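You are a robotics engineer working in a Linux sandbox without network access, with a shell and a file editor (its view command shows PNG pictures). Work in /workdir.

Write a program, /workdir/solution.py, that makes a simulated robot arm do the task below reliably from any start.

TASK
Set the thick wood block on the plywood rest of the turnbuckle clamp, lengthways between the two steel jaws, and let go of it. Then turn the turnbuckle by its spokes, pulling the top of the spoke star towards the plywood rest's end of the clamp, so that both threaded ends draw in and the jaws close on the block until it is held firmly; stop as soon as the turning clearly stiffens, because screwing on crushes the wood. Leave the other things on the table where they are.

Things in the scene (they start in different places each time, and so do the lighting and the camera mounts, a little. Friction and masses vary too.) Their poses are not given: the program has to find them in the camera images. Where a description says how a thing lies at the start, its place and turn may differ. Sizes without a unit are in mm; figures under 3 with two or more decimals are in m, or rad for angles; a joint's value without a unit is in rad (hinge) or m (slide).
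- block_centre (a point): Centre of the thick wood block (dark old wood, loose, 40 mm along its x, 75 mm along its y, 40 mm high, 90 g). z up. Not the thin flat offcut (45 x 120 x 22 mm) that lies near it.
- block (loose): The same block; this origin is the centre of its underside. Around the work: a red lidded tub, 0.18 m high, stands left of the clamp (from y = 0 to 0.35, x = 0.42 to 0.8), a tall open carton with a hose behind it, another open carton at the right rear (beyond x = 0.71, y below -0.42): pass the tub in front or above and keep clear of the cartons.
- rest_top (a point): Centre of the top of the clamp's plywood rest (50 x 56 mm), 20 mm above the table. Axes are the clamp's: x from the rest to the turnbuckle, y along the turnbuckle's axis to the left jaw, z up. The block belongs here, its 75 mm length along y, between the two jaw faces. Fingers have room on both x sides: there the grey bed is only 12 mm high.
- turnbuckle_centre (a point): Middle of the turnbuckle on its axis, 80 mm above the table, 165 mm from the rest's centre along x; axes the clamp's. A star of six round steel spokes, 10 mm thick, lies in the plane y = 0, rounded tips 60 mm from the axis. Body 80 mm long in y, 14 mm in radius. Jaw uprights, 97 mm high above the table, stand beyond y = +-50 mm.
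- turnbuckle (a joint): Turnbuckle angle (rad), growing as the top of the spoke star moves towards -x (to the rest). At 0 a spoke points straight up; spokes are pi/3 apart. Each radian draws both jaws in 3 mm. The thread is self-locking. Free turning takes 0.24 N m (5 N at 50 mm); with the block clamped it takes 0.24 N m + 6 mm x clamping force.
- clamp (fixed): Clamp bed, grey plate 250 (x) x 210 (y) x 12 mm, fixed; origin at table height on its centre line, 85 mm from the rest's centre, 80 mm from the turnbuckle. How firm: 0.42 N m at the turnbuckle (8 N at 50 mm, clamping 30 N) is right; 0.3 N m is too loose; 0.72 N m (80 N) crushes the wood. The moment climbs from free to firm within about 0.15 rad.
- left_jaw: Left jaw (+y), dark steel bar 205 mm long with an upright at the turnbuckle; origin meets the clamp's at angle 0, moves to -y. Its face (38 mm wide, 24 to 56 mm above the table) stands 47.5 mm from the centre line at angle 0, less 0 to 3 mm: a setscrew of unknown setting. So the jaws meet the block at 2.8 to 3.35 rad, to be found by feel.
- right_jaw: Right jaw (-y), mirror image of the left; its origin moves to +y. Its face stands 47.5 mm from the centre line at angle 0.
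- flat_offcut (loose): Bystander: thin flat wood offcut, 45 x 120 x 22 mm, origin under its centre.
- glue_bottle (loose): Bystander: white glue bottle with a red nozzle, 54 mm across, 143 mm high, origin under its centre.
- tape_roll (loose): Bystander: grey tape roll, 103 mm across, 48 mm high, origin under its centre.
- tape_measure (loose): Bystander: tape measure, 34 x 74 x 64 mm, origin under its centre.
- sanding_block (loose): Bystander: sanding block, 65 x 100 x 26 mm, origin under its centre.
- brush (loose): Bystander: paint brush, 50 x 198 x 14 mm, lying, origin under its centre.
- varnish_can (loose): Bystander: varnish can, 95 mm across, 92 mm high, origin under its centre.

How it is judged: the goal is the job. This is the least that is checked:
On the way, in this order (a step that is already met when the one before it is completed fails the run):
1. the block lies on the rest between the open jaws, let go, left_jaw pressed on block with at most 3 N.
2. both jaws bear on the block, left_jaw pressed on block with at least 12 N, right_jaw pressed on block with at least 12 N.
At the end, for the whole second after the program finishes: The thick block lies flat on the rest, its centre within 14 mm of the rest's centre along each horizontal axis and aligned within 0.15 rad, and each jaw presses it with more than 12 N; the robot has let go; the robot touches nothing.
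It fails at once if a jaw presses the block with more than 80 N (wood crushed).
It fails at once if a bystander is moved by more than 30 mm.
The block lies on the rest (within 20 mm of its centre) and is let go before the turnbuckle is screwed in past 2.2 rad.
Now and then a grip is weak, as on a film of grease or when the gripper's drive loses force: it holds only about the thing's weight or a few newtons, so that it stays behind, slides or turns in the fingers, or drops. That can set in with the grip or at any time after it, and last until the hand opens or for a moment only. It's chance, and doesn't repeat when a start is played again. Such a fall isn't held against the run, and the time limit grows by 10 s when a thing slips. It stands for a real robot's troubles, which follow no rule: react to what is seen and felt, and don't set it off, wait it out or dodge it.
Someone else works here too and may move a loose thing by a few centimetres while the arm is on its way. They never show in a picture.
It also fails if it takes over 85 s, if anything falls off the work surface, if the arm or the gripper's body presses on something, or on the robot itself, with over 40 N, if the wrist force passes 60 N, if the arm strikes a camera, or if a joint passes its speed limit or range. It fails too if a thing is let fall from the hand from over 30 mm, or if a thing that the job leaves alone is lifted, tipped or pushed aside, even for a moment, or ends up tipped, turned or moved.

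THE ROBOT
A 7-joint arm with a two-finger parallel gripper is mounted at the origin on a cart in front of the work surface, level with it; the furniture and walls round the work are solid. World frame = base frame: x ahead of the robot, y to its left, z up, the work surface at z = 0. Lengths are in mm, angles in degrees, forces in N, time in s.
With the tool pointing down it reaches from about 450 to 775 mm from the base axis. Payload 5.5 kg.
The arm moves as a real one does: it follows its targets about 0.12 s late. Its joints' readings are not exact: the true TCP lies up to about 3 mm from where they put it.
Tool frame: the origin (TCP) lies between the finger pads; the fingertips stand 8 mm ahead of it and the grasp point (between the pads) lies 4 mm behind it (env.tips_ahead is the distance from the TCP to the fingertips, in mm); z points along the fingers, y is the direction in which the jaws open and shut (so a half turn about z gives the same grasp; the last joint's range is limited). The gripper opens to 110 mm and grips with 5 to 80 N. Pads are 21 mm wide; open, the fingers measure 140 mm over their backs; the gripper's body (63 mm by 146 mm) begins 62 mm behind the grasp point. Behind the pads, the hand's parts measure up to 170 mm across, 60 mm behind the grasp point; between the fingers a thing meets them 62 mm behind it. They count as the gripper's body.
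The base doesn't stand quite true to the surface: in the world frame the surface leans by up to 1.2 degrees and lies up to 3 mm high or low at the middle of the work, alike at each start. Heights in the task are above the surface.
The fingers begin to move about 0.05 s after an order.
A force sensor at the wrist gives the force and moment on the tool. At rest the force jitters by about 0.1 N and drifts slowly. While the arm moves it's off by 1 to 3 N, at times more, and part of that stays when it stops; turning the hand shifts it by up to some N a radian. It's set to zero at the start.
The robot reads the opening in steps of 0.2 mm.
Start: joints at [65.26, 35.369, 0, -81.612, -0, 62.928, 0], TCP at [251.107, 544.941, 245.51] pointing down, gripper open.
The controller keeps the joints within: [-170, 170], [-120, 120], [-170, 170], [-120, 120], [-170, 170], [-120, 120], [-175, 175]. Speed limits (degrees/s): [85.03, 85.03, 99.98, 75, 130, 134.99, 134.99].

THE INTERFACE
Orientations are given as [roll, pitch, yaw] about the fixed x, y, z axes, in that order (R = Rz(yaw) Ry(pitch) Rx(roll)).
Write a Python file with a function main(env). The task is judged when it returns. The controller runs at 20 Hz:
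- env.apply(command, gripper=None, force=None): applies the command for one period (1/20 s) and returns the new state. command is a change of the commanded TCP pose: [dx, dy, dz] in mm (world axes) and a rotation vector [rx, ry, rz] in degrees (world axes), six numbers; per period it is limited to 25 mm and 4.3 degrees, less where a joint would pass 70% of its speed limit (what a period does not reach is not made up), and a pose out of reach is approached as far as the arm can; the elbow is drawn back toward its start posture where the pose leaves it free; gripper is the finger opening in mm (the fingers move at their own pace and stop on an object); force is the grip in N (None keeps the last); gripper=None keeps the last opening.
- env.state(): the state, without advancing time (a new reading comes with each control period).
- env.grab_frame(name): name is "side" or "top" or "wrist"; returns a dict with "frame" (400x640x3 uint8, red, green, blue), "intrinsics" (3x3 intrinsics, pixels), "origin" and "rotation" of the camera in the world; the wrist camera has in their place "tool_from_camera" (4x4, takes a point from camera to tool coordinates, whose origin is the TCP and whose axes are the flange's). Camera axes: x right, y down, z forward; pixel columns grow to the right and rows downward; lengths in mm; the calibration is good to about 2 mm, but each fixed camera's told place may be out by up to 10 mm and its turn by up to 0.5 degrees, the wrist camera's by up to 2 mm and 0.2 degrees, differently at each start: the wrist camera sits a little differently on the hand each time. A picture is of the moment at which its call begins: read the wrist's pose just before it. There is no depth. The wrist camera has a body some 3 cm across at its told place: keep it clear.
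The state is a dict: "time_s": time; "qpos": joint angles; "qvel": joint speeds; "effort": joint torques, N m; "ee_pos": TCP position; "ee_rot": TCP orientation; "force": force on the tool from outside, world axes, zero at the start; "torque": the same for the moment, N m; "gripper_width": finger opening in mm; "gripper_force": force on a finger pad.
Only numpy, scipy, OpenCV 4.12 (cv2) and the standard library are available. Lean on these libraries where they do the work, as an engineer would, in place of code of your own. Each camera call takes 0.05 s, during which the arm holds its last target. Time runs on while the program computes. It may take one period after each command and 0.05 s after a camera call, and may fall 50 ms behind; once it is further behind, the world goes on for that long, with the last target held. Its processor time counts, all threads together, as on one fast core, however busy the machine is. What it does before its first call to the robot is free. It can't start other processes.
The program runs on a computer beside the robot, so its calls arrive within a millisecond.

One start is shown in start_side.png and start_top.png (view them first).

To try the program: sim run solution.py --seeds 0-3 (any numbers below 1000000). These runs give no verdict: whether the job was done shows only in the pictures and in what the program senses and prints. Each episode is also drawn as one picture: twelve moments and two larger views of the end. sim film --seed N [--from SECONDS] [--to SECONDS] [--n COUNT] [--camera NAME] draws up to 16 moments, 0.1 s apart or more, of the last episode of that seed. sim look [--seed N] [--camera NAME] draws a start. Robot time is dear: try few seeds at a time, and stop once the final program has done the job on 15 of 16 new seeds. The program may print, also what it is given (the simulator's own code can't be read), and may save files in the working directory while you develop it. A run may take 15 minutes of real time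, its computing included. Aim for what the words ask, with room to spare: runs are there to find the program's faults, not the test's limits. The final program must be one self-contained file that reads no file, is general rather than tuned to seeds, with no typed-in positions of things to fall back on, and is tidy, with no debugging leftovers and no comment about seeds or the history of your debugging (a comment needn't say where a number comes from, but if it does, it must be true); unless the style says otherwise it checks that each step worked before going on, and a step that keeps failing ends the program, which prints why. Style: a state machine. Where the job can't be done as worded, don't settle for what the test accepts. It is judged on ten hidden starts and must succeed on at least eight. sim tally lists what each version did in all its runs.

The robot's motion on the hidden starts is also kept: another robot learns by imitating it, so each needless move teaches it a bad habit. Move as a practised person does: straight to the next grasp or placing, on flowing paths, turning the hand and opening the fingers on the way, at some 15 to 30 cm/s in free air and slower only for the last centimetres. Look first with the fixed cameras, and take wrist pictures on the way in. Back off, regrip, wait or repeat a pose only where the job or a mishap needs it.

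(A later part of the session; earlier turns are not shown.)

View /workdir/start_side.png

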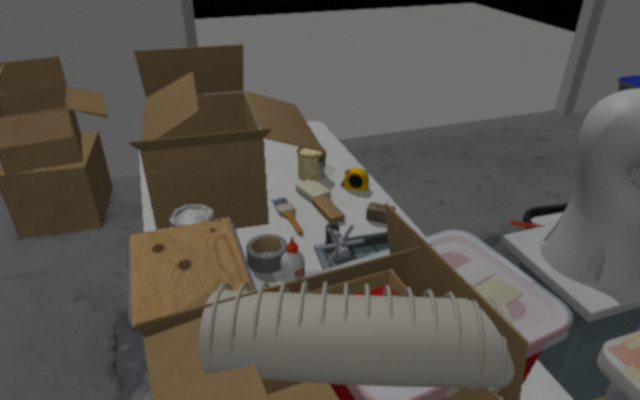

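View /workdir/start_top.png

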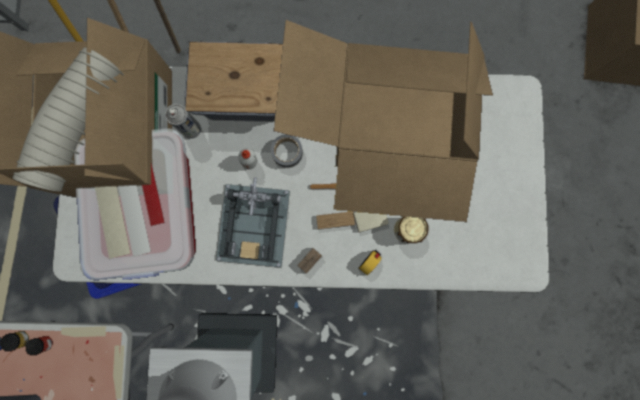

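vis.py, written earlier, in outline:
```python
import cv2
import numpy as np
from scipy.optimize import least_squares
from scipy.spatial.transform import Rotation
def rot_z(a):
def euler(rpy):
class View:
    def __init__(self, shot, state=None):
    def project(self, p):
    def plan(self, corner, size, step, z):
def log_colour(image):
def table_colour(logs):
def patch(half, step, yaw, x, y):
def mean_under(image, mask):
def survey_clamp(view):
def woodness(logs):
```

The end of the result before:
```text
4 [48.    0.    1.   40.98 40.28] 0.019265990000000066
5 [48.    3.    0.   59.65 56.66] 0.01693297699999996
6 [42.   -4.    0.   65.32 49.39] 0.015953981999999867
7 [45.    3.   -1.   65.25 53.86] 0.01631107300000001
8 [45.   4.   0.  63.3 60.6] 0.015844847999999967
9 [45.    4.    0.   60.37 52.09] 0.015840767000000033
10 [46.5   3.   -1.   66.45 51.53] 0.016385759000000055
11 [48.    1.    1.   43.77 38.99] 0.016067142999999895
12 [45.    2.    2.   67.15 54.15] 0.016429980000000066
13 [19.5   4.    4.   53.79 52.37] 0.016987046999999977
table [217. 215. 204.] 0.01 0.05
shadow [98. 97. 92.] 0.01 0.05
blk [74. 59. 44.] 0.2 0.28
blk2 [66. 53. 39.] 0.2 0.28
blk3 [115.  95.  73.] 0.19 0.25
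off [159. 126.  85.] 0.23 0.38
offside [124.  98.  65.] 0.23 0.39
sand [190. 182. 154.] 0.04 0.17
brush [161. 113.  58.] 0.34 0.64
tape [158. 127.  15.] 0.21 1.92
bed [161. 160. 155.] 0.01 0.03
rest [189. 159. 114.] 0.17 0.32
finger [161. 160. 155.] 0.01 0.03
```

```bash
cd /workdir; cat > t5.py <<'E'
from vis import *
import pickle,glob
np.set_printoptions(precision=3,suppress=True,linewidth=200)
o=pickle.load(open(sorted(glob.glob('d/p1*'))[0],'rb'))
H=[];A=[];B=[];t=None
for c,s in o['log']:
    if t is not None:
        for k in range(round((s['time_s']-t)/.05)-1): H.append(H[-1])
    t=s['time_s'];H.append(c[:3])
    if len(H)>9: A.append(np.array(H[:-9:-1]).T-c[:3,None]);B.append(s['ee_pos']-c[:3])
A=np.vstack(A)[:,1:];B=np.concatenate(B);w=np.linalg.lstsq(A,B,rcond=None)[0];print(1-w.sum(),w,abs(A@w-B).max())
# bar cross-section from several views
c=np.array([531.45,-196.91,0.05]);R=Rotation.from_euler('xyz',[.3,.32,-3.26],degrees=True).as_matrix()
for i in (4,6,8,9,11,12,13):
    s,f=o['w'][i];v=View(f,s);v.origin=v.origin+v.R@[1.78,-.91,-.27];v.R=v.R@Rotation.from_rotvec([-.12,.01,-.39],degrees=True).as_matrix()
    gy,gx=np.meshgrid(np.arange(-110,110,.25),np.arange(-20,0,1.));u=v.project(np.dstack([gx,gy,gx*0+12])@R.T+c).astype(np.float32)
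    p=cv2.remap(v.image.mean(2).astype(np.float32),u,None,cv2.INTER_LINEAR).mean(0);g=np.gradient(np.log(p+10))
    from scipy.signal import find_peaks
    k=find_peaks(abs(g),height=.02,distance=8)[0];print(i,(v.origin-c)@R,[(float(gy[0,j]),round(float(g[j]),2)) for j in k if abs(gy[0,j])>45])
E
python3 t5.py
```

```text
0.023226889168877607 [ 0.312  0.365  0.186  0.073  0.028 -0.004  0.017] 0.2871916940629742
4 [-60.59  159.38  358.026] [(-104.75, -0.03), (-97.75, -0.03), (-79.75, -0.04), (-63.0, 0.08), (-55.75, -0.02), (46.25, -0.03), (68.75, -0.05), (74.5, 0.11), (104.75, -0.03), (106.75, 0.07)]
6 [-68.435  76.203 331.304] [(-105.0, -0.04), (-90.75, -0.03), (-73.5, -0.04), (-62.75, 0.1), (-55.5, -0.02), (46.25, -0.03), (58.25, -0.04), (60.5, 0.03), (75.75, 0.1), (105.0, 0.06)]
8 [-74.359  13.413 306.74 ] [(-105.25, -0.04), (-98.75, -0.03), (-89.75, -0.03), (-68.0, -0.05), (-61.75, 0.12), (-55.5, -0.03), (46.0, -0.03), (60.75, -0.11), (65.0, 0.07), (67.25, 0.03), (82.25, 0.1), (104.0, 0.06)]
9 [-76.256  -6.289 298.693] [(-105.25, -0.05), (-98.5, -0.04), (-91.25, -0.02), (-88.75, -0.03), (-83.75, -0.03), (-81.75, 0.02), (-66.0, -0.06), (-61.5, 0.12), (-55.25, -0.03), (46.0, -0.03), (61.0, -0.12), (67.25, 0.07), (84.25, 0.11), (87.5, -0.67)]
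11 [ 46.067 130.934 308.65 ] [(-98.0, -0.03), (-80.75, -0.03), (-63.0, 0.09), (-56.0, -0.03), (45.5, -0.04), (52.5, -0.03), (54.5, 0.02), (70.0, -0.06), (74.75, 0.14), (106.25, 0.08)]
12 [123.797  49.226 309.51 ] [(-104.5, -0.05), (-98.75, -0.04), (-91.25, -0.02), (-89.25, -0.02), (-71.75, -0.06), (-62.25, 0.11), (-55.5, -0.03), (46.0, -0.03), (59.75, -0.09), (78.5, 0.07), (104.5, 0.06)]
13 [ 23.869  43.628 328.996] [(-104.75, -0.05), (-98.75, -0.04), (-91.75, -0.02), (-70.75, -0.05), (-62.25, 0.12), (-55.5, -0.03), (45.25, -0.04), (59.75, -0.09), (61.75, 0.07), (78.75, 0.08), (105.0, 0.04)]
```

```bash
cd /workdir; cat > solution.py <<'E'
"""Put the wood block into the turnbuckle clamp and tighten the clamp by feel.

States: SURVEY -> REACH -> GRASP -> CARRY -> PLACE -> INSPECT -> STROKE (repeated) -> LEAVE.
A lost or badly placed block leads through SEARCH back to REACH.

Units are mm, degrees, N and s; moments are in N m. A hand pose is [x, y, z, roll, pitch, yaw],
with yaw not wrapped so that it also says how far the last joint is wound.
"""
from collections import deque, namedtuple
from itertools import product

import cv2
import numpy as np
from scipy.optimize import least_squares
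from scipy.spatial.transform import Rotation

cv2.setNumThreads(1)

PERIOD = 0.05
UP = np.array([0.0, 0.0, 1.0])

# The work, in the clamp's frame.
BLOCK_HALF = np.array([20.0, 37.5, 20.0])
SEAT = np.array([-85.0, 0.0, 40.0])         # centre of the block lying on the rest
HUB = np.array([80.0, 0.0, 80.0])           # middle of the turnbuckle
SPOKE_LENGTH, SPOKE_RADIUS = 55.0, 5.0      # to the centre of the rounded tip
JAW_TRAVEL = np.radians(3.0)                # mm per degree of the turnbuckle
BAR_INNER, BAR_WIDTH = 60.5, 15.0           # jaw bars at angle 0

# The hand.
OPEN, PRE_GRASP, GRIP_FORCE = 110.0, 60.0, 35.0
TIPS_AHEAD, FINGER_THICKNESS, FINGER_WIDTH = 8.0, 15.0, 21.0
GRASP_HEIGHT = 7.0                          # TCP above the block's centre

# Speeds.
FAST, BRISK, GENTLE, CREEP = 260.0, 150.0, 60.0, 18.0
TURN_RATE = 62.0


class Failure(Exception):
    """A step has failed for good."""


# ---------------------------------------------------------------------------------- geometry

def euler(rpy):
    return Rotation.from_euler("xyz", rpy, degrees=True).as_matrix()


def wrap(angle, period=360.0):
    return (angle + period / 2) % period - period / 2


def unit(v):
    return v / np.linalg.norm(v, axis=-1, keepdims=True)


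def box_corners(low, high):
    return np.array(list(product(*zip(low, high))), float)


def line(a, b, step):
    a, b = np.array(a, float), np.array(b, float)
    return np.linspace(a, b, int(np.linalg.norm(b - a) / step) + 2)


def shifted(pose, offset):
    return np.r_[pose[:3] + offset, pose[3:]]


class Frame(namedtuple("Frame", "origin axes")):
    """The place and turn of a thing."""

    @classmethod
    def level(cls, origin, yaw):
        return cls(np.array(origin, float), euler([0, 0, yaw]))

    @classmethod
    def of_hand(cls, pose):
        return cls(pose[:3], euler(pose[3:]))

    @property
    def yaw(self):
        return np.degrees(np.arctan2(self.axes[1, 0], self.axes[0, 0]))

    def to_world(self, points):
        return np.asarray(points) @ self.axes.T + self.origin

    def to_local(self, points):
        return (np.asarray(points) - self.origin) @ self.axes

    def carrying(self, other):
        """A frame given in this one, in the world."""
        return Frame(self.to_world(other.origin), self.axes @ other.axes)

    def seeing(self, other):
        """A frame given in the world, in this one."""
        return Frame(self.to_local(other.origin), self.axes.T @ other.axes)


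# ------------------------------------------------------------------------------------ vision

class View:
    """A picture and the camera's pose; a wrist picture also knows where the hand hides the scene."""

    def __init__(self, shot, state=None):
        self.image, self.K = shot["frame"], np.asarray(shot["intrinsics"])
        self.clear = np.zeros(self.image.shape[:2], np.uint8)
        self.clear[3:-3, 3:-3] = 1
        if state is None:
            self.camera = Frame(np.asarray(shot["origin"]), euler(shot["rotation"]))
            return
        mount = np.asarray(shot["tool_from_camera"])
        self.hand = Frame(np.asarray(state["ee_pos"]), euler(state["ee_rot"]))
        self.camera = self.hand.carrying(Frame(mount[:3, 3], mount[:3, :3]))
        gap, half = state["gripper_width"] / 2, FINGER_WIDTH / 2 + 2.5
        parts = [box_corners((-33, -90, -85), (33, 90, -64))]
        parts += [box_corners((-half, gap - 2.5, -66), (half, gap + FINGER_THICKNESS + 2.5, TIPS_AHEAD + 2))
                  * (1, side, 1) for side in (-1, 1)]
        for part in parts:
            cv2.fillConvexPoly(self.clear, self.outline(self.hand.to_world(part)).round().astype(np.int32), 0)

    def project(self, points):
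        q = self.camera.to_local(points) @ self.K.T
        return q[..., :2] / np.maximum(q[..., 2:], 1.0)

    def rays(self, pixels):
        return np.concatenate([pixels, np.ones_like(pixels[..., :1])], -1) @ (self.camera.axes @ np.linalg.inv(self.K)).T

    def at_height(self, pixel, z):
        ray = self.rays(np.asarray(pixel, float))
        return self.camera.origin + ray * (z - self.camera.origin[2]) / ray[2]

    def outline(self, corners):
        return cv2.convexHull(self.project(corners).astype(np.float32))[:, 0]

    def sample(self, pixels, image=None):
        """Image values at an array of pixel positions of any shape."""
        image = self.image if image is None else image
        grid = pixels.reshape(len(pixels), -1, 2).astype(np.float32)
        values = cv2.remap(image, grid, None, cv2.INTER_LINEAR)
        return values.reshape(pixels.shape[:-1] + image.shape[2:]).astype(np.float32)

    def shows(self, pixels):
        return self.sample(pixels, self.clear) > 0

    def plan(self, corner, size, step, z):
        """The plane at height z seen from above: columns run along x, rows along y."""
        plane = np.array([[step, 0, corner[0]], [0, step, corner[1]], [0, 0, z]], float)
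        plane[:, 2] -= self.camera.origin
        return cv2.warpPerspective(self.image, self.K @ self.camera.axes.T @ plane, size,
                                   flags=cv2.INTER_LINEAR | cv2.WARP_INVERSE_MAP, borderMode=cv2.BORDER_REPLICATE)


LOG_LEVELS = np.log(np.arange(256, dtype=np.float32) + 4)


def shades(image):
    """Log brightness, redness (R/G) and warmth (R/B), each relative to the white table."""
    logs = cv2.LUT(image, LOG_LEVELS)
    grey = logs[::6, ::6].reshape(-1, 3)
    grey = grey[np.ptp(grey, axis=1) < 0.2]
    table = np.median(grey[grey[:, 1] >= np.percentile(grey[:, 1], 70)], axis=0)
    red, green, blue = (channel - level for channel, level in zip(cv2.split(logs), table))
    return green, red - green, red - blue


def ramp(values, zero, one):
    return np.clip((values - zero) / (one - zero), 0, 1)


class Surveyor:
    """Rough poses from the top camera, by matching turned templates on a plan of the table."""

    STEP, CORNER, SIZE = 4.0, np.array([240.0, -660.0]), (146, 190)

    def __init__(self):
        self.clamps, self.blocks = [], []
        for yaw in np.arange(-30.0, 31.0, 2.0):
            def box(half_x, half_y, x=0.0, y=0.0):
                return self.patch(42, yaw, (x, y), (half_x, half_y))
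            bed, rest = box(125, 105), box(25, 28, SEAT[0])
            bars = box(102, 11, y=69) + box(102, 11, y=-69)
            light = self.mean(box(137, 117) - bed) - (self.mean(bed - box(113, 93)) + self.mean(bars)) / 2
            warm = 2 * (self.mean(rest) - self.mean(box(35, 38, SEAT[0]) - rest))
            self.clamps.append((yaw, light, warm))
        for yaw in np.arange(0.0, 180.0, 7.5):
            def box(half_x, half_y):
                return self.patch(15, yaw, (0, 0), (half_x, half_y))
            core = self.mean(box(18, 35)) / 2
            around = self.mean(box(20, 54) - box(20, 42)) + self.mean(box(36, 37) - box(24, 37))
            self.blocks.append((yaw, core, core - 0.6 * around))

    def patch(self, reach, yaw, centre, half):
        grid = np.dstack(np.meshgrid(*[np.arange(-reach, reach + 1) * self.STEP] * 2))
        depth = (half - np.abs(grid @ euler([0, 0, yaw])[:2, :2] - centre)).min(axis=2)
        return np.clip(depth / self.STEP + 0.5, 0, 1)

    @staticmethod
    def mean(mask):
        return (mask / mask.sum()).astype(np.float32)

    def match(self, layers, templates, z, least):
        best = None
        for yaw, *kernels in templates:
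            scores = sum(cv2.matchTemplate(layer, kernel, cv2.TM_CCORR) for layer, kernel in zip(layers, kernels))
            _, score, _, at = cv2.minMaxLoc(scores)
            if score > least:
                place = self.CORNER + self.STEP * (np.array(at) + len(kernels[0]) // 2)
                least, best = score, Frame.level([*place, z], yaw)
        return best

    def clamp(self, view):
        light, _, warm = shades(view.plan(self.CORNER, self.SIZE, self.STEP, 15))
        return self.match((np.maximum(light, -1), np.clip(warm, 0, 0.35)), self.clamps, 0, 0.55)

    def block(self, view):
        light, _, warm = shades(view.plan(self.CORNER, self.SIZE, self.STEP, 35))
        wood = ramp(warm, 0.08, 0.18) * ramp(light, -0.3, -0.45)
        dark_wood = wood * ramp(warm, 0.46, 0.32) * ramp(light, -0.4, -0.6)
        return self.match((dark_wood, wood), self.blocks, BLOCK_HALF[2], 0.45)


class ClampTracker:
    """The clamp's pose, jaw travel and spoke phase, refined by fitting its edges in wrist pictures."""

    PHASES = np.arange(0.0, 60.0, 1.5)

    def __init__(self, rough):
        self.params = np.r_[rough.origin, rough.yaw, 0.0]   # x, y, z, yaw, jaw travel
        self.fixes = 0
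        self.phase_votes = np.zeros(len(self.PHASES))
        rows = []   # x, y, outward normal, z of upper and lower edge, is the rest, is a bar
        for s in (-1, 1):
            rows += [(x, 105 * s, 0, s, 12, 0, 0, 0) for x in range(-110, 60, 7)]
            rows += [(125 * s, y, s, 0, 12, 0, 0, 0) for y in range(-84, 85, 8)]
            rows += [(x, 28 * s, 0, s, 20, 12, 1, 0) for x in range(-106, -63, 4)]
            rows += [(SEAT[0] + 25 * s, y, s, 0, 20, 12, 1, 0) for y in range(-24, 25, 4)]
            rows += [(x + 3.4 * s, y, s, 0, 12, 12, 0, 0) for x in (-30, 30, 100) for y in range(-48, 49, 8)]
            for face, x in product((-1, 1), (-48, -42, -20, -12, -4, 4, 12, 20, 40, 46)):
                rows.append((x, s * (BAR_INNER + BAR_WIDTH * (face > 0)), 0, s * face, 39, 13, 0, s))
        self.edges = np.array(rows, float)

    @property
    def frame(self):
        return Frame.level(self.params[:3], self.params[3])

    @property
    def angle(self):
        """Turnbuckle angle: the spokes give it up to a sixth of a turn, the jaws say which sixth."""
        phase, by_jaws = self.PHASES[self.phase_votes.argmax()], self.params[4] / JAW_TRAVEL
        return by_jaws + wrap(phase - by_jaws, 60.0)

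    @staticmethod
    def place(params, points, bar):
        return Frame.level(params[:3], params[3]).to_world(points - np.outer(bar * params[4], (0, 1, 0)))

    @staticmethod
    def contrast(view, pixels, is_rest):
        """A value that rises across each edge outwards: brightness, or blueness round the plywood."""
        colour = view.sample(pixels)
        return np.where(is_rest, colour[..., 2] - colour[..., 0], colour[..., 1])

    def update(self, view, block):
        """Refine the pose from one picture, leaving out what the block hides. Says whether it worked."""
        normals = np.c_[self.edges[:, 2:4], np.zeros(len(self.edges))]
        facing = ((self.frame.to_local(view.camera.origin)[:2] - self.edges[:, :2]) * normals[:, :2]).sum(1) > 0
        points = np.c_[self.edges[:, :2], np.where(facing, self.edges[:, 5], self.edges[:, 4])]
        is_rest, bar = self.edges[:, 6] > 0, self.edges[:, 7]
        clear = view.clear.copy()
        cv2.fillConvexPoly(clear, view.outline(block.to_world(1.1 * BLOCK_CORNERS)).astype(np.int32), 0)
        params = self.params.copy()
        if not self.fixes:
            params = self.search(view, points, normals, is_rest, bar)
        for reach in (6, 3):
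            pixels = view.project(self.place(params, points, bar))
            along = view.project(self.place(params, points + np.cross(normals, UP), bar)) - pixels
            across = unit(along[:, ::-1] * (1, -1))
            steps = np.arange(-reach - 1, reach + 1.1, 0.5)
            profile = self.contrast(view, pixels[:, None] + steps[:, None] * across[:, None], is_rest[:, None])
            rise = profile[:, 4:] - profile[:, :-4]
            found = pixels + steps[2:-2][rise.argmax(1), None] * across
            seen = view.sample(pixels, clear) > 0
            ok = seen & (rise.max(1) > 10)
            if ok.sum() < 40:
                return False

            def misfit(p):
                gaps = ((view.project(self.place(p, points[ok], bar[ok])) - found[ok]) * across[ok]).sum(1)
                return np.r_[gaps, 0.15 * (p - self.params)]
            fit = least_squares(misfit, params, loss="soft_l1", f_scale=0.4, max_nfev=8, xtol=1e-4)
            params = fit.x
        good = np.abs(fit.fun[:ok.sum()]) < 1.0
        on_x_edge = normals[ok, 0] != 0
        self.dbg = (seen.sum(), ok.sum(), (good & on_x_edge).sum(), (good & ~on_x_edge).sum(), params.round(1))
        if good.sum() < 0.45 * seen.sum() or min((good & on_x_edge).sum(), (good & ~on_x_edge).sum()) < 15:
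            return False
        self.params, self.fixes = params, self.fixes + 1
        return True

    def search(self, view, points, normals, is_rest, bar):
        """Best shift of the rough pose within the top camera's error."""
        shifts = np.array(list(product(np.arange(-27.0, 28.0, 3.0), repeat=2)))
        base = self.place(self.params, points, bar)
        pixels = view.project(base)
        per_mm = np.stack([view.project(base + axis) - pixels for axis in np.eye(3)[:2]], axis=1)
        moved = pixels[:, None] + shifts @ per_mm
        outward = 2.5 * (view.project(base + normals @ self.frame.axes.T) - pixels)[:, None]
        rise = (self.contrast(view, moved + outward, is_rest[:, None])
                - self.contrast(view, moved - outward, is_rest[:, None]))
        best = shifts[(np.clip(rise, -25, 25) * view.shows(moved)).sum(0).argmax()]
        return self.params + np.r_[best, 0, 0, 0]

    def read_spokes(self, view):
        """Vote for the phases at which the outlines of the upper spokes fall on edges in the picture."""
        frame = self.frame
        hub = frame.to_world(HUB)
        spokes = spoke_direction(self.PHASES[:, None] + (-120, -60, 0, 60)) @ frame.axes.T
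        sight = unit(hub + 40 * spokes - view.camera.origin)
        side = unit(np.cross(spokes, sight))
        radii = np.r_[np.tile(np.linspace(25, SPOKE_LENGTH, 5), 2), [SPOKE_LENGTH] * 5][:, None]
        rim = np.radians([90] * 5 + [-90] * 5 + [-55, -25, 0, 25, 55])[:, None]
        outward = side[:, :, None] * np.sin(rim) + np.cross(sight, side)[:, :, None] * np.cos(rim)
        shifts = np.array([(x, y, 0) for x, y in product(np.arange(-2.0, 2.1), repeat=2)])
        shifts = (view.project(hub + shifts) - view.project(hub))[:, None, None]
        inner, outer = (shifts + view.project(hub + spokes[:, :, None] * radii + outward * (SPOKE_RADIUS + d))
                        .reshape(len(self.PHASES), -1, 2) for d in (-1, 1))
        seen = view.shows(inner) & view.shows(outer)
        if seen.mean() > 0.4:
            edge = np.minimum(np.abs(view.sample(inner) - view.sample(outer)).sum(-1), 80)
            self.phase_votes += ((edge - edge[seen].mean()) * seen).mean(2).max(0)


def spoke_direction(angle):
    """Unit vector, in the clamp's frame, of a spoke turned by this angle from upright towards the rest."""
    angle = np.radians(angle)
    return np.stack([-np.sin(angle), np.zeros_like(angle), np.cos(angle)], axis=-1)


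BLOCK_CORNERS = box_corners(-BLOCK_HALF, BLOCK_HALF)


class Blob:
    """A patch of dark wood in a wrist picture, to which the block's outline can be fitted."""

    def __init__(self, view, mask):
        self.view, self.mask = view, mask
        contour = max(cv2.findContours(mask, cv2.RETR_EXTERNAL, cv2.CHAIN_APPROX_NONE)[0], key=len)[:, 0]
        free = cv2.erode(view.clear, np.ones((5, 5), np.uint8))[contour[:, 1], contour[:, 0]] > 0
        self.rim = contour[free][::max(1, free.sum() // 70)].astype(float)
        self.centre = contour.mean(0)

    @classmethod
    def near(cls, view, expected, within):
        """The patches round the block's expected place, nearest first."""
        light, red, warm = shades(cv2.blur(view.image, (3, 3)))
        wood = ((red > 0.08) & (warm > 0.2) & (warm < 0.75) & (light < -0.4)).astype(np.uint8) & view.clear
        wood = cv2.morphologyEx(cv2.morphologyEx(wood, cv2.MORPH_CLOSE, np.ones((3, 3))), cv2.MORPH_OPEN, np.ones((5, 5)))
        count, labels, stats, centres = cv2.connectedComponentsWithStats(wood)
        size = cv2.contourArea(view.outline(expected.to_world(BLOCK_CORNERS)))
        ranked = sorted((np.linalg.norm(view.at_height(centres[i], expected.origin[2]) - expected.origin), i)
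                        for i in range(1, count) if 0.2 * size < stats[i, cv2.CC_STAT_AREA] < 4 * size)
        blobs = [cls(view, (labels == i).astype(np.uint8)) for distance, i in ranked[:3] if distance < within]
        return [blob for blob in blobs if len(blob.rim) >= 15]

    def gaps(self, block):
        """Pixels by which each point of the rim lies outside the block's outline."""
        outline = self.view.outline(block.to_world(BLOCK_CORNERS)).astype(float)
        normals = unit((np.roll(outline, -1, axis=0) - outline)[:, ::-1] * (1, -1))
        return (self.rim @ normals.T - (outline * normals).sum(1)).max(1) + 0.5

    def overlap(self, block):
        drawn = np.zeros_like(self.mask)
        cv2.fillConvexPoly(drawn, self.view.outline(block.to_world(BLOCK_CORNERS)).round().astype(np.int32), 1)
        drawn &= self.view.clear
        return cv2.countNonZero(drawn & self.mask) / cv2.countNonZero(drawn | self.mask)


def fit_block(blobs, guesses, freedoms, stiffness=0.02):
    """The block pose that best explains the blobs.

    It starts from the best of the guesses and moves along the freedoms: rows of a shift and a
    rotation vector, in world axes, about the block's centre.
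    """
    start = min(guesses, key=lambda guess: sum(np.abs(blob.gaps(guess)).mean() for blob in blobs))

    def moved(amounts):
        twist = amounts @ freedoms
        return Frame(start.origin + twist[:3], cv2.Rodrigues(np.radians(twist[3:]))[0] @ start.axes)

    def misfit(x):
        block = moved(x - 100)
        return np.concatenate([blob.gaps(block) for blob in blobs] + [stiffness * (x - 100)])
    # The offset gives the relative difference step a usable size.
    fit = least_squares(misfit, np.full(len(freedoms), 100.0), loss="soft_l1", diff_step=1e-3, xtol=1e-4, max_nfev=15)
    return moved(fit.x - 100)


def locate_lying(view, expected, within, least=0.8):
    """The block lying flat at the expected height, or None."""
    for blob in Blob.near(view, expected, within):
        centre = view.at_height(blob.centre, expected.origin[2])
        guesses = [expected] + [Frame.level(centre, yaw) for yaw in range(0, 180, 15)]
        block = fit_block([blob], guesses, np.eye(6)[[0, 1, 5]])
        DBG("lying", block.origin.round(1), round(block.yaw, 1), round(blob.overlap(block), 2))
        if blob.overlap(block) > least:
            return block
    return None


def locate_held(view, expected):
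    """The block between the pads, where it can slide and swing, or None."""
    x, y, z = view.hand.axes.T
    still = np.zeros(3)
    freedoms = np.array([np.r_[x, still], np.r_[0.1 * y, still], np.r_[z, still], np.r_[still, y]])
    swings = Rotation.from_rotvec(np.outer(np.arange(-60, 61, 15), y), degrees=True).as_matrix()
    guesses = [Frame(expected.origin + sag * z, swing @ expected.axes) for swing in swings for sag in (0, 10)]
    for blob in Blob.near(view, expected, 50):
        block = fit_block([blob], guesses, freedoms, stiffness=0.1)
        DBG("held", view.hand.seeing(block).origin.round(1), view.hand.seeing(block).axes[:, 1].round(2), view.hand.seeing(expected).origin.round(1), round(blob.overlap(block), 2))
        if blob.overlap(block) > 0.8:
            return block
    return None


def locate_fallen(views, expected, within):
    """The block in any attitude, from pictures taken at different places, or None."""
    best, least = None, 0.75
    for blobs in product(*(Blob.near(view, expected, within) for view in views)):
        origins = np.array([blob.view.camera.origin for blob in blobs])
        rays = unit(np.array([blob.view.rays(blob.centre) for blob in blobs]))
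        across = np.eye(3) - rays[:, :, None] * rays[:, None]
        centre = np.linalg.solve(across.sum(0), np.einsum("nij,nj->i", across, origins))
        if not 0 < centre[2] < 110 or np.abs(np.einsum("nij,nj->ni", across, centre - origins)).max() > 12:
            continue
        for slope, roll in ((0, 0), (25, 0), (-25, 0), (0, 30), (0, -30), (55, 0), (-55, 0), (90, 0)):
            guesses = [Frame(centre, euler([0, 0, yaw]) @ euler([slope, 0, 0]) @ euler([0, roll, 0]))
                       for yaw in range(0, 180, 15)]
            block = fit_block(blobs, guesses, np.eye(6))
            overlap = np.mean([blob.overlap(block) for blob in blobs])
            DBG("fallen", block.origin.round(1), block.axes[2].round(2), round(overlap, 3))
            if overlap > least:
                best, least = block, overlap + 0.005
            if least > 0.93:
                return best
    return best


# ---------------------------------------------------------------------------------- planning

# Fixed furniture to keep clear of: the tub's near rim and the right carton's overhanging flap.
FURNITURE = np.vstack([line((420, 0, z), (720, 0, z), 25) for z in (130, 180)] + [
    line((578, -392, 205), (568, -560, 205), 15), line((578, -392, 205), (740, -392, 265), 15)])
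# The parts of the clamp that stand high: uprights, spoke star and jaws.
CLAMP_PEAKS = np.vstack([box_corners((62, -100, 97), (98, 100, 97))[::2], line((80, -100, 97), (80, 100, 97), 20),
                         HUB + 60 * spoke_direction(np.arange(-90, 91, 20)),
                         box_corners((-108, -64, 60), (-62, 64, 60))[::2]])
# The hand above its fingers as rounded boxes (centre, half size, rounding): body, camera, flange, wrist.
HAND_SHAPES = np.array([[0, 0, -102, 32, 75, 38, 0], [-79, -5, -129, 0, 0, 0, 20],
                        [0, 0, -195, 0, 0, 25, 55], [0, 0, -275, 0, 0, 0, 82]], float)
HOVER, CARRY_HEIGHT = 95.0, 105.0           # back from the grasp; of the carried block's centre


def clearance(poses, obstacles):
    """Least distance between the hand, at each pose, and the obstacle points."""
    local = (obstacles - poses[:, None, :3]) @ euler(poses[:, 3:])
    outside = np.abs(local[:, :, None] - HAND_SHAPES[:, :3]) - HAND_SHAPES[:, 3:6]
    distance = np.linalg.norm(np.maximum(outside, 0), axis=-1) + np.minimum(outside.max(-1), 0)
    return (distance - HAND_SHAPES[:, 6]).min(axis=(1, 2))


def strain(poses):
    """Degrees by which poses go too near the elbow's or last joint's limit or a straight wrist."""
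    tool = euler(poses[:, 3:])
    wrist = poses[:, :3] - 275.5 * tool[:, :, 2] - 360 * UP
    bearing = np.degrees(np.arctan2(wrist[:, 1], wrist[:, 0]))
    span = np.minimum(np.linalg.norm(wrist, axis=1), 819)
    elbow = np.degrees(np.arccos((span ** 2 - 420 ** 2 - 400 ** 2) / (2 * 420 * 400)))
    forearm = np.degrees(np.arccos(wrist[:, 2] / span) + np.arccos((span ** 2 + 400 ** 2 - 420 ** 2) / (800 * span)))
    local = euler(np.c_[0 * span, forearm, bearing]).transpose(0, 2, 1) @ tool
    bend = np.degrees(np.arccos(np.clip(local[:, 2, 2], -1, 1)))
    twist = np.degrees(np.arctan2(local[:, 1, 2], local[:, 0, 2]))
    upright = bearing + 180 - poses[:, 5]
    last = upright + wrap(np.degrees(np.arctan2(local[:, 2, 1], -local[:, 2, 0])) - upright)
    return np.maximum([elbow - 118, 16 - bend, np.abs(twist) - 95, np.abs(last) - 160], 0).sum(0)


def hover_over(grasp):
    return shifted(grasp, -HOVER * euler(grasp[3:])[:, 2])


def setting_pose(clamp, held, yaw):
    """The hand pose, of the given yaw, that lays the held block level on the rest."""
    length = held.axes[:, 1]
    turn = np.array([180.0, wrap(-np.degrees(np.arctan2(length[2], length[0])), 180.0), yaw])
    return np.r_[clamp.to_world(SEAT) - euler(turn) @ (held.origin * (1, 0, 1)), turn]


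def plan_grasp(block, clamp, now, yaws=None):
    """The grasp, and the hand's yaw for setting down, that need least turning and keep the hand clear.

    The hand may lean along the block, which leaves the pads flat on its sides.
    """
    if abs(block.axes[2, 1]) < 0.9:
        headings = [np.degrees(np.arctan2(block.axes[1, 1], block.axes[0, 1]))]
    else:
        headings = [np.degrees(np.arctan2(block.axes[1, i], block.axes[0, i])) for i in (0, 2)]
    options = [heading % 180 + turn for heading in headings for turn in (-180, 0, 180)]
    if yaws is not None:
        options = [yaw for yaw in options if yaws[0] <= yaw <= yaws[1]]
    obstacles = np.vstack([FURNITURE, clamp.to_world(CLAMP_PEAKS)])
    top = block.to_world(BLOCK_CORNERS)[:, 2].max()
    centre = block.origin + UP * max(GRASP_HEIGHT, top - block.origin[2] - 22)
    plans = []
    for yaw, lean in product(options, (0, 12, -12, 24, -24, 34, -34, 45, -45)):
        grasp = np.r_[centre, 180, lean, yaw]
        held = Frame.of_hand(grasp).seeing(block)
        for side in (90, 270):
            setting = setting_pose(clamp, held, clamp.yaw + side)
            effort = 0.25 * abs(yaw - now[5]) + abs(setting[5] - yaw) + 3 * (abs(lean) + abs(setting[4]))
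            if -60 < yaw < 320 and abs(setting[4]) < 50:
                plans.append((effort, grasp, setting))
    best, least = None, np.inf
    for effort, grasp, setting in sorted(plans, key=lambda plan: plan[0]):
        if effort >= least:
            break
        poses = np.vstack([np.linspace(grasp, hover_over(grasp), 4), setting, shifted(setting, 65 * UP)])
        cost = effort + 25 * max(0, 18 - clearance(poses, obstacles).min()) + 40 * strain(poses).max()
        if cost < least:
            best, least = (grasp, setting[5]), cost
    return best


# ------------------------------------------------------------------------------------ motion

class Arm:
    """Follows a list of (pose, speed) legs, which may be replaced at any time.

    A lead point runs along the legs; the command is its moving average, which rounds the corners
    and limits the acceleration.
    """

    SMOOTHING = 5
    LAG = np.array([0.023, 0.312, 0.365, 0.186, 0.073, 0.028, 0.013])  # share of each past command in the pose

    def __init__(self, env):
        self.env, self.state = env, env.state()
        self.command = np.r_[self.state["ee_pos"], np.asarray(self.state["ee_rot"]) % 360]
        self.command[4] = wrap(self.command[4])
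        self.sent = deque([self.command] * len(self.LAG), len(self.LAG))
        self.opening = OPEN
        self.halt(self.command)

    @property
    def pose(self):
        return np.r_[self.state["ee_pos"], self.command[3:] + wrap(self.state["ee_rot"] - self.command[3:])]

    @property
    def lead(self):
        return self.leads[-1]

    @property
    def busy(self):
        return bool(self.legs) or np.abs(self.command - self.lead).max() > 1e-3

    def halt(self, pose=None):
        """Stop at once, by default where the arm is now."""
        self.legs = []
        self.leads = deque([self.pose if pose is None else pose] * self.SMOOTHING, self.SMOOTHING)

    def follow(self, *legs):
        self.legs = list(legs)

    def tick(self):
        lead, time_left = self.lead, PERIOD
        while self.legs and time_left > 0:
            goal, speed = self.legs[0]
            gap = goal - lead
            needed = max(np.linalg.norm(gap[:3]) / speed, np.linalg.norm(gap[3:]) / TURN_RATE)
            lead = self.legs.pop(0)[0] if needed <= time_left else lead + gap * time_left / needed
            time_left -= needed
        self.leads.append(lead)
        target = np.mean(self.leads, axis=0)
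        turn = Rotation.from_matrix(euler(target[3:]) @ euler(self.command[3:]).T).as_rotvec(degrees=True)
        step = np.r_[target[:3] - self.command[:3], turn]
        share = 1 / max(1, np.linalg.norm(step[:3]) / 20, np.linalg.norm(turn) / 4)
        before = self.state["time_s"]
        self.state = self.env.apply(share * step, gripper=self.opening, force=GRIP_FORCE)
        self.sent.extendleft([self.command] * (round((self.state["time_s"] - before) / PERIOD) - 1))
        self.command = self.command + share * (target - self.command)
        self.sent.appendleft(self.command)
        self.make_up()

    def make_up(self):
        """Count motion that the controller cut off as not yet commanded."""
        lost = self.pose - self.LAG @ np.array(self.sent)
        if np.linalg.norm(self.state["force"]) < 4 and np.abs(lost / (1.5, 1.5, 1.5, 0.5, 0.5, 0.5)).max() > 1:
            DBG("lost", lost.round(1))
            self.command = self.command + lost / 2
            self.sent = deque([pose + lost / 2 for pose in self.sent], len(self.LAG))

    def wait(self, seconds):
        for _ in range(round(seconds / PERIOD)):
            self.tick()

    def finish(self):
        while self.busy:
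            self.tick()

    def look(self):
        state = self.env.state()
        return View(self.env.grab_frame("wrist"), state)

    def distance_to(self, pose):
        return np.linalg.norm(self.pose[:3] - pose[:3])


def sweep(start, points, goal, speed):
    """Legs through the points to the goal, with the hand turning evenly along the way."""
    places = np.vstack([start[:3], *points, goal[:3]])
    run = np.cumsum(np.linalg.norm(np.diff(places, axis=0), axis=1) + 1e-6)
    return [(np.r_[place, start[3:] + (goal[3:] - start[3:]) * done / run[-1]], speed)
            for place, done in zip(places[1:], run)]


# ----------------------------------------------------------------------------------- the job

class Job:
    """The state machine: each state does its step, checks it and returns the next state."""

    MAX_PICKS = 5
    PAST_TUB = np.array([435.0, 190.0, 245.0])      # above the tub's front edge, within the arm's reach
    HOOK_RADIUS = 46.0                              # where the fingertip bears on a spoke

    def __init__(self, env):
        self.surveyor = Surveyor()
        self.env, self.arm = env, Arm(env)
        self.tracker = self.block = self.grasp_pose = self.held = self.setting_yaw = None
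        self.picks = 0

    @property
    def clamp(self):
        return self.tracker.frame

    def run(self):
        state = self.survey
        while state is not None:
            DBG("STATE", state.__name__)
            state = state()

    def survey(self):
        for _ in range(3):
            view = View(self.env.grab_frame("top"))
            clamp, self.block = self.surveyor.clamp(view), self.surveyor.block(view)
            if clamp is not None and self.block is not None:
                self.tracker = ClampTracker(clamp)
                DBG(clamp.origin, clamp.yaw, self.block.origin, self.block.yaw)
                return self.cross
        raise Failure("the top camera does not show the " + ("clamp" if clamp is None else "block"))

    def cross(self):
        """Pass the tub towards the block, measuring the clamp while going over it."""
        arm = self.arm
        self.grasp_pose, self.setting_yaw = plan_grasp(self.block, self.clamp, arm.pose)
        DBG("plan", self.grasp_pose, self.setting_yaw)
        x, y, _ = self.clamp.origin
        over_clamp = np.array([np.clip(x - 50, 460, 520), min(y, -130), 215.0])
        arm.follow(*sweep(arm.lead, [self.PAST_TUB, over_clamp], hover_over(self.grasp_pose), FAST))
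        for mark in (y + 10, y - 50):
            while arm.busy and Frame.of_hand(arm.pose).to_world((-30, 0, 200))[1] > mark:
                arm.tick()
            self.measure_clamp(arm.look(), self.block)
            if self.tracker.fixes:
                break
        self.block = Frame(np.r_[self.block.origin[:2], self.clamp.origin[2] + BLOCK_HALF[2]], self.block.axes)
        return self.reach

    def measure_clamp(self, view, block):
        worked = self.tracker.update(view, block)
        self.arm.tick()
        if worked:
            self.tracker.read_spokes(view)
            self.arm.tick()
        DBG("clamp", worked, getattr(self.tracker, "dbg", None), self.tracker.PHASES[self.tracker.phase_votes.argmax()], round(self.tracker.angle))
        return worked

    def descend_to_block(self):
        """(Re)start the approach: along the fingers' own axis, slowly for the last centimetres."""
        arm, grasp = self.arm, self.grasp_pose
        axis = euler(grasp[3:])[:, 2]
        height = min((grasp[:3] - arm.lead[:3]) @ axis, HOVER)
        legs = [(shifted(grasp, -max(height - 20, min(height, 48)) * axis), FAST if height == HOVER else BRISK),
                (shifted(grasp, -min(height, 36) * axis), 110.0), (grasp, GENTLE)]
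        arm.follow(*legs)

    def reach(self):
        """Close in on the block, following it in wrist pictures in case it is moved."""
        arm = self.arm
        self.picks += 1
        if self.picks > self.MAX_PICKS:
            raise Failure("the block could not be brought onto the rest")
        lying = abs(self.block.origin[2] - self.clamp.origin[2] - BLOCK_HALF[2]) < 1
        seen = not lying
        for distance in (175, 110, 62) if lying else ():
            while arm.busy and arm.distance_to(self.grasp_pose) > distance:
                arm.tick()
            block = locate_lying(arm.look(), self.block, 90)
            arm.tick()
            seen = block is not None
            if seen:
                self.block, yaw = block, self.grasp_pose[5]
                grasp, self.setting_yaw = plan_grasp(block, self.clamp, arm.pose, (yaw - 90, yaw + 90))
                self.grasp_pose = grasp
                DBG("plan", grasp.round(1), self.setting_yaw)
                self.descend_to_block()
                if distance < 120:
                    arm.opening = PRE_GRASP
            elif distance < 120:
                arm.halt(arm.command)
                return self.search
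        if not lying:
            arm.opening = PRE_GRASP
            arm.follow((hover_over(self.grasp_pose), FAST))
            while arm.legs:
                arm.tick()
            self.descend_to_block()
        return self.grasp

    def grasp(self):
        arm = self.arm
        calm = arm.state["force"]
        while arm.busy:
            arm.tick()
            if np.linalg.norm(arm.state["force"] - calm) > 8:
                arm.halt()
                if arm.distance_to(self.grasp_pose) > 10:
                    return self.search
        arm.opening = 0.0
        for _ in range(16):
            arm.tick()
            if arm.state["gripper_force"] > 0.6 * GRIP_FORCE and self.holding():
                break
        DBG("grip", arm.state["gripper_width"], arm.state["gripper_force"], arm.state["force"])
        if not self.holding():
            return self.search
        self.held = Frame.of_hand(arm.pose).seeing(self.block)
        return self.carry

    def holding(self):
        return abs(self.arm.state["gripper_width"] - 2 * BLOCK_HALF[0]) < 5

    def in_hand(self):
        return Frame.of_hand(self.arm.pose).carrying(self.held)

    def carry(self):
        """Lift the block over the jaw, and look how it sits in the hand and where the rest is."""
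        arm = self.arm
        rise = self.clamp.origin[2] + CARRY_HEIGHT - self.block.origin[2]
        axis = euler(self.grasp_pose[3:])[:, 2]
        lifted = shifted(arm.lead, max(rise - 15, 10) * axis / axis[2])
        above = shifted(setting_pose(self.clamp, self.held, self.setting_yaw), (CARRY_HEIGHT - SEAT[2]) * UP)
        crest = np.r_[lifted[:2] + 0.2 * (above[:2] - lifted[:2]), above[2]]
        arm.follow((lifted, 200.0), *sweep(lifted, [crest], above, FAST))
        while arm.legs:
            self.block = self.in_hand()
            arm.tick()
            if not self.holding():
                arm.halt(arm.command)
                return self.search
        view = arm.look()
        block = locate_held(view, view.hand.carrying(self.held))
        if block is not None:
            self.held = view.hand.seeing(block)
        arm.tick()
        self.tracker.update(view, view.hand.carrying(self.held))
        DBG("clamp", self.tracker.dbg)
        if not self.tracker.fixes:
            raise Failure("the wrist camera does not find the clamp")
        return self.place

    def place(self):
        """Lower the block until the rest bears it, then let go."""
        arm = self.arm
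        setting = setting_pose(self.clamp, self.held, self.setting_yaw)
        arm.follow((shifted(setting, 50 * UP), BRISK), (shifted(setting, 20 * UP), 120.0),
                   (shifted(setting, 6 * UP), GENTLE), (shifted(setting, -8 * UP), CREEP))
        recent = deque([arm.state["force"][2]] * 8, 8)
        while arm.busy:
            self.block = self.in_hand()
            arm.tick()
            if not self.holding():
                arm.halt(arm.command)
                return self.search
            if arm.state["force"][2] - np.median(recent) > 4:
                arm.halt()
                break
            recent.append(arm.state["force"][2])
        DBG("placed", (arm.pose - setting).round(1), arm.state["force"])
        arm.opening = OPEN
        arm.wait(0.2)
        self.block = self.clamp.carrying(Frame.level(SEAT, 0))
        return self.inspect

    def hook_pose(self, x, z):
        """The hand pose with the far pad's lower edge at (x, z) from the turnbuckle's axis."""
        place = self.clamp.to_world(HUB + (x - OPEN / 2, 0, z + TIPS_AHEAD))
        return np.r_[place, 180, 0, self.setting_yaw]

    def pulling_pose(self, angle):
        """The hand pose whose far pad bears on a spoke at this angle from upright."""
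        sin, cos = np.sin(np.radians(angle)), np.cos(np.radians(angle))
        if angle >= 0:      # the pad's edge is on the shank
            return self.hook_pose(SPOKE_RADIUS * cos - self.HOOK_RADIUS * sin, self.HOOK_RADIUS * cos + SPOKE_RADIUS * sin)
        # The pad's face is on the tip, and rises a little faster than it so that friction helps.
        depth = SPOKE_LENGTH - self.HOOK_RADIUS - 0.17 * angle
        return self.hook_pose(SPOKE_RADIUS - SPOKE_LENGTH * sin, SPOKE_LENGTH * cos - depth)

    def inspect(self):
        """On the way to the turnbuckle, check the block's seat and read the spokes."""
        arm = self.arm
        risen = shifted(arm.lead, 45 * UP)
        over_star = self.hook_pose(35, 76)
        arm.follow((risen, 200.0), *sweep(risen, [self.hook_pose(-85, 55)[:3], self.hook_pose(-45, 76)[:3]], over_star, 220.0))
        while arm.pose[2] < risen[2] + 15:
            arm.tick()
        block = locate_lying(arm.look(), self.block, 60)
        seat = block and self.clamp.seeing(block)
        if seat:
            DBG("seat", (seat.origin - SEAT).round(1), round(wrap(seat.yaw, 180), 1))
        if not seat or np.abs(seat.origin - SEAT).max() > 9 or abs(wrap(seat.yaw, 180)) > 8:
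            arm.halt(arm.command)
            return self.search
        while arm.busy:
            arm.tick()
        self.measure_clamp(arm.look(), self.block)
        self.angle = self.tracker.angle
        return self.stroke

    def moment(self, angle, bias):
        force = (self.arm.state["force"] - bias) @ self.clamp.axes
        edge = self.clamp.to_local(self.pulling_pose(angle)[:3]) - HUB + (OPEN / 2, 0, -TIPS_AHEAD)
        contact = edge if angle >= 0 else SPOKE_LENGTH * spoke_direction(angle) + (SPOKE_RADIUS, 0, 0)
        return np.cross(contact, force)[1] / 1000

    def stroke(self):
        arm = self.arm
        first = wrap(self.angle + 12, 60.0) - 12
        last = 30.0
        entry = self.pulling_pose(first - 7)
        x = self.clamp.to_local(entry[:3])[0] - HUB[0] + OPEN / 2
        top = 60 * np.cos(np.radians(first)) + 12
        arm.follow((self.hook_pose(x - 8, top), BRISK), (self.hook_pose(x + 2, top - 10), 120.0), (entry, 100.0))
        arm.finish()
        bias = arm.state["force"]
        angles = np.arange(first - 4, last + 0.1, 2.0)
        angles += last - angles[-1]
        poses = np.array([self.pulling_pose(a) for a in angles])
        slow = self.angle - first + last > 155
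        arm.follow(*[(pose, CREEP if slow else GENTLE) for pose in poses])
        recent = deque([0] * 3, 3)
        while arm.busy:
            arm.tick()
            along = poses[:, :3] @ self.clamp.axes[:, 0]
            at = np.interp(-arm.pose[:3] @ self.clamp.axes[:, 0], -along, angles)
            recent.append(self.moment(at, bias))
            DBG("M %.1f %.1f %.3f" % (at, self.angle - first + at, recent[-1]), (arm.state["force"] @ self.clamp.axes).round(1), (arm.state["torque"] @ self.clamp.axes).round(3), arm.state["gripper_force"], arm.state["gripper_width"], (arm.pose - arm.LAG @ np.array(arm.sent))[:3].round(2))
            if slow and np.mean(recent) > 0.42 or np.mean(recent) > 0.6:
                arm.halt()
                for _ in range(10):
                    arm.tick()
                    DBG("H %.3f" % self.moment(at, bias), arm.state["force"].round(1), arm.pose.round(1))
                return self.leave
        self.angle += last - first
        if self.angle > 230:
            raise Failure("no stiffening")
        arm.follow((self.hook_pose(-10, 58), 120.0))
        while arm.legs:
            arm.tick()
        return self.stroke

    def leave(self):
        arm = self.arm
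        back = shifted(arm.lead, self.clamp.axes @ (5, 0, 3))
        arm.follow((back, GENTLE), (shifted(back, 60 * UP), BRISK))
        arm.finish()
        arm.look()
        return None

    def search(self):
        self.arm.look()
        raise Failure("search")


def DBG(*a):
    pass


def main(env):
    try:
        Job(env).run()
    except Failure as failure:
        print("Stopped:", failure)
E
cat > wrap.txt <<'E'

import pickle, time as _t, traceback
_main = main
class Rec:
    def __init__(s, env): s.env, s.log, s.frames, s.txt, s.tips_ahead = env, [], [], [], env.tips_ahead; s.s=None; s.cpu=_t.process_time(); s.n=0
    def state(s): s.s = s.env.state(); s.cpu=_t.process_time(); return s.s
    def apply(s, c, gripper=None, force=None):
        cpu=_t.process_time()-s.cpu
        gripper=INJECT(s,gripper)
        s.s = s.env.apply(c, gripper=gripper, force=force); s.log.append((np.array(c), gripper, s.s, cpu)); s.cpu=_t.process_time(); return s.s
    def grab_frame(s, n):
        f = s.env.grab_frame(n); s.frames.append((n, s.s, f)); s.cpu=_t.process_time(); return f
def INJECT(s,g): return g
def main(env):
    global DBG
    np.set_printoptions(precision=2, suppress=True, linewidth=200)
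    r = Rec(env)
    def DBG(*a): r.txt.append((r.s["time_s"],a))
    try: _main(r)
    except Exception: traceback.print_exc(); print(traceback.format_exc())
    txt=["%.2f "%t+" ".join(map(str,a)) for t,a in r.txt]
    name='d/r_%d'%(_t.time()*1000%1e10)
    for _ in range(3):
        try: pickle.dump(dict(log=r.log, frames=r.frames, txt=txt), open(name+'.pkl','wb'));break
        except Exception as e: print(e)
    open(name+'.txt','w').write("\n".join(txt)+"\n")
    print(name, 'T=%.1f'%r.s['time_s'], 'slow:', [(round(s['time_s'],2), round(c*1000)) for _,_,s,c in r.log if c>0.06])
    print("\n".join(l for l in txt if l.split()[1] not in ('M','H','lost')))
E
cat solution.py wrap.txt > dev.py
cat > t6.py <<'E'
from solution import *
import solution,pickle,glob,time
solution.DBG=print
np.set_printoptions(precision=2,suppress=True,linewidth=200)
o=pickle.load(open(sorted(glob.glob('d/p1*'))[0],'rb'))
V=[View(f,s) for s,f in o['w']]
S=Surveyor();t=time.process_time();c=S.clamp(View(o['top']));b=S.block(View(o['top']));print(c.origin,c.yaw,b.origin,b.yaw,time.process_time()-t)
for i in range(3,14):
    T=ClampTracker(c);t=time.process_time();ok=T.update(V[i],b);t1=time.process_time();T.read_spokes(V[i]);print(i,ok,T.dbg,T.angle,T.phase_votes.max().round(1),'%.3f %.3f'%(t1-t,time.process_time()-t1))
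t=time.process_time();locate_lying(V[12],b,90);locate_lying(V[13],b,90);print(time.process_time()-t)
im=V[11].image.copy();im[V[11].clear==0]//=2;im2=V[8].image.copy();im2[V[8].clear==0,0]=200;cv2.imwrite('m.png',np.hstack([im,im2])[...,::-1])
print(strain(np.array([[251.107,544.947,245.5,180,0,245.26],[480,0,28,180,0,10]])))
for cl,bl in [((588,-206,-10),(576,-396,0)),((540,-202,12),(592,-384,98)),((592,-210,-6),(544,-436,165)),((580,-194,-4),(604,-356,75)),((612,-82,6),(404,-384,90)),((540,-126,-8),(572,-292,82)),((500,-110,0),(572,-336,22)),((500,-114,4),(520,-428,0)),((544,-178,-12),(556,-364,98)),((544,-178,-12),(555,-450,0)),((544,-178,-12),(560,-440,57))]:
    C=Frame.level([*cl[:2],0],cl[2]);B=Frame.level([*bl[:2],20],bl[2]);t=time.process_time();g,y=plan_grasp(B,C,np.array([0,0,0,180,0,245]));t=time.process_time()-t
    s=setting_pose(C,Frame.of_hand(g).seeing(B),y);P=np.vstack([np.linspace(g,hover_over(g),4),s]);print(bl,g[4:],s[4:],clearance(P,np.vstack([FURNITURE,C.to_world(CLAMP_PEAKS)])).round(),strain(P).max(),'%.3f'%t)
E
python3 t6.py
```

View /workdir/m.png

```text
[ 520. -200.    0.] -2.0 [ 504. -504.   20.] 67.5 0.6490920709999992
3 True (np.int64(170), np.int64(159), np.int64(74), np.int64(53), array([ 529.3, -197.5,    0. ,   -3.4,    1.1])) 0.0 0.0 0.539 0.006
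4 True (np.int64(203), np.int64(182), np.int64(85), np.int64(56), array([ 529.3, -197.5,    1.6,   -3.6,    0.4])) 1.7763568394002505e-15 0.0 0.035 0.006
5 True (np.int64(251), np.int64(229), np.int64(94), np.int64(81), array([ 529.7, -197.5,    1.2,   -3.7,    0.1])) -14.999999999999991 18.7 0.040 0.009
6 True (np.int64(258), np.int64(230), np.int64(99), np.int64(89), array([ 530. , -197.8,    0.8,   -3.8,   -0.5])) -13.500000000000002 25.5 0.036 0.012
7 True (np.int64(258), np.int64(225), np.int64(95), np.int64(105), array([ 530.2, -198. ,    0.2,   -3.8,   -0.5])) -14.999999999999996 26.9 0.047 0.013
8 True (np.int64(251), np.int64(222), np.int64(105), np.int64(94), array([ 530.4, -198.2,    0.5,   -3.9,   -0.5])) -15.000000000000002 24.7 0.046 0.013
9 True (np.int64(232), np.int64(200), np.int64(103), np.int64(78), array([ 530.3, -198. ,    0.9,   -3.7,   -0.2])) -18.000000000000004 19.3 0.045 0.012
10 True (np.int64(183), np.int64(152), np.int64(78), np.int64(58), array([ 529.7, -197.5,    1.2,   -3.6,    1. ])) 0.0 0.0 0.043 0.005
11 True (np.int64(207), np.int64(175), np.int64(76), np.int64(59), array([ 529.1, -196.6,    0.6,   -3.6,    0.8])) 0.0 0.0 0.035 0.005
12 True (np.int64(169), np.int64(154), np.int64(62), np.int64(68), array([ 530.7, -195.4,   -1.1,   -3.8,   -0.7])) -16.499999999999993 23.1 0.029 0.010
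13 True (np.int64(244), np.int64(215), np.int64(81), np.int64(106), array([ 531.7, -196. ,    0.5,   -3.7,   -0.4])) -13.5 16.2 0.033 0.011
lying [ 513.  -506.6   20. ] 67.9 0.96
lying [ 514.3 -507.8   20. ] 67.8 0.96
0.7797286639999994
[ 0. 10.]
(576, -396, 0) [-24. 270.] [-24. 260.] [10. 10. 33. 37. 34.] 0.0 0.035
(592, -384, 98) [-34.   8.] [-34. 102.] [33. 43. 43. 43. 22.] 0.0 0.029
(544, -436, 165) [ 45. 255.] [ 45. 264.] [17. 17. 14. 14. 10.] 0.0 0.034
(604, -356, 75) [ 24. 165.] [24. 86.] [12. 11. 19. 26. 34.] 0.0 0.027
(404, -384, 90) [  0. 180.] [ 0. 96.] [87. 77. 76. 86. 35.] 0.0 0.006
(572, -292, 82) [ 12. 172.] [12. 82.] [-3. 29. 34. 34. 31.] 0.0 0.041
(572, -336, 22) [-12. 292.] [-12.  90.] [34. 44. 58. 58. 36.] 0.0 0.023
(520, -428, 0) [-34. 270.] [-34.  94.] [36. 38. 38. 38. 22.] 0.0 0.031
(556, -364, 98) [-24.   8.] [-24.  78.] [35. 48. 48. 48. 34.] 0.0 0.020
(555, -450, 0) [-34. 270.] [-34. 258.] [ 1.  5. 19. 19.  6.] 0.0 0.037
(560, -440, 57) [-34. 147.] [-34.  78.] [22. 20. 16. 16. 22.] 0.0 0.023
```

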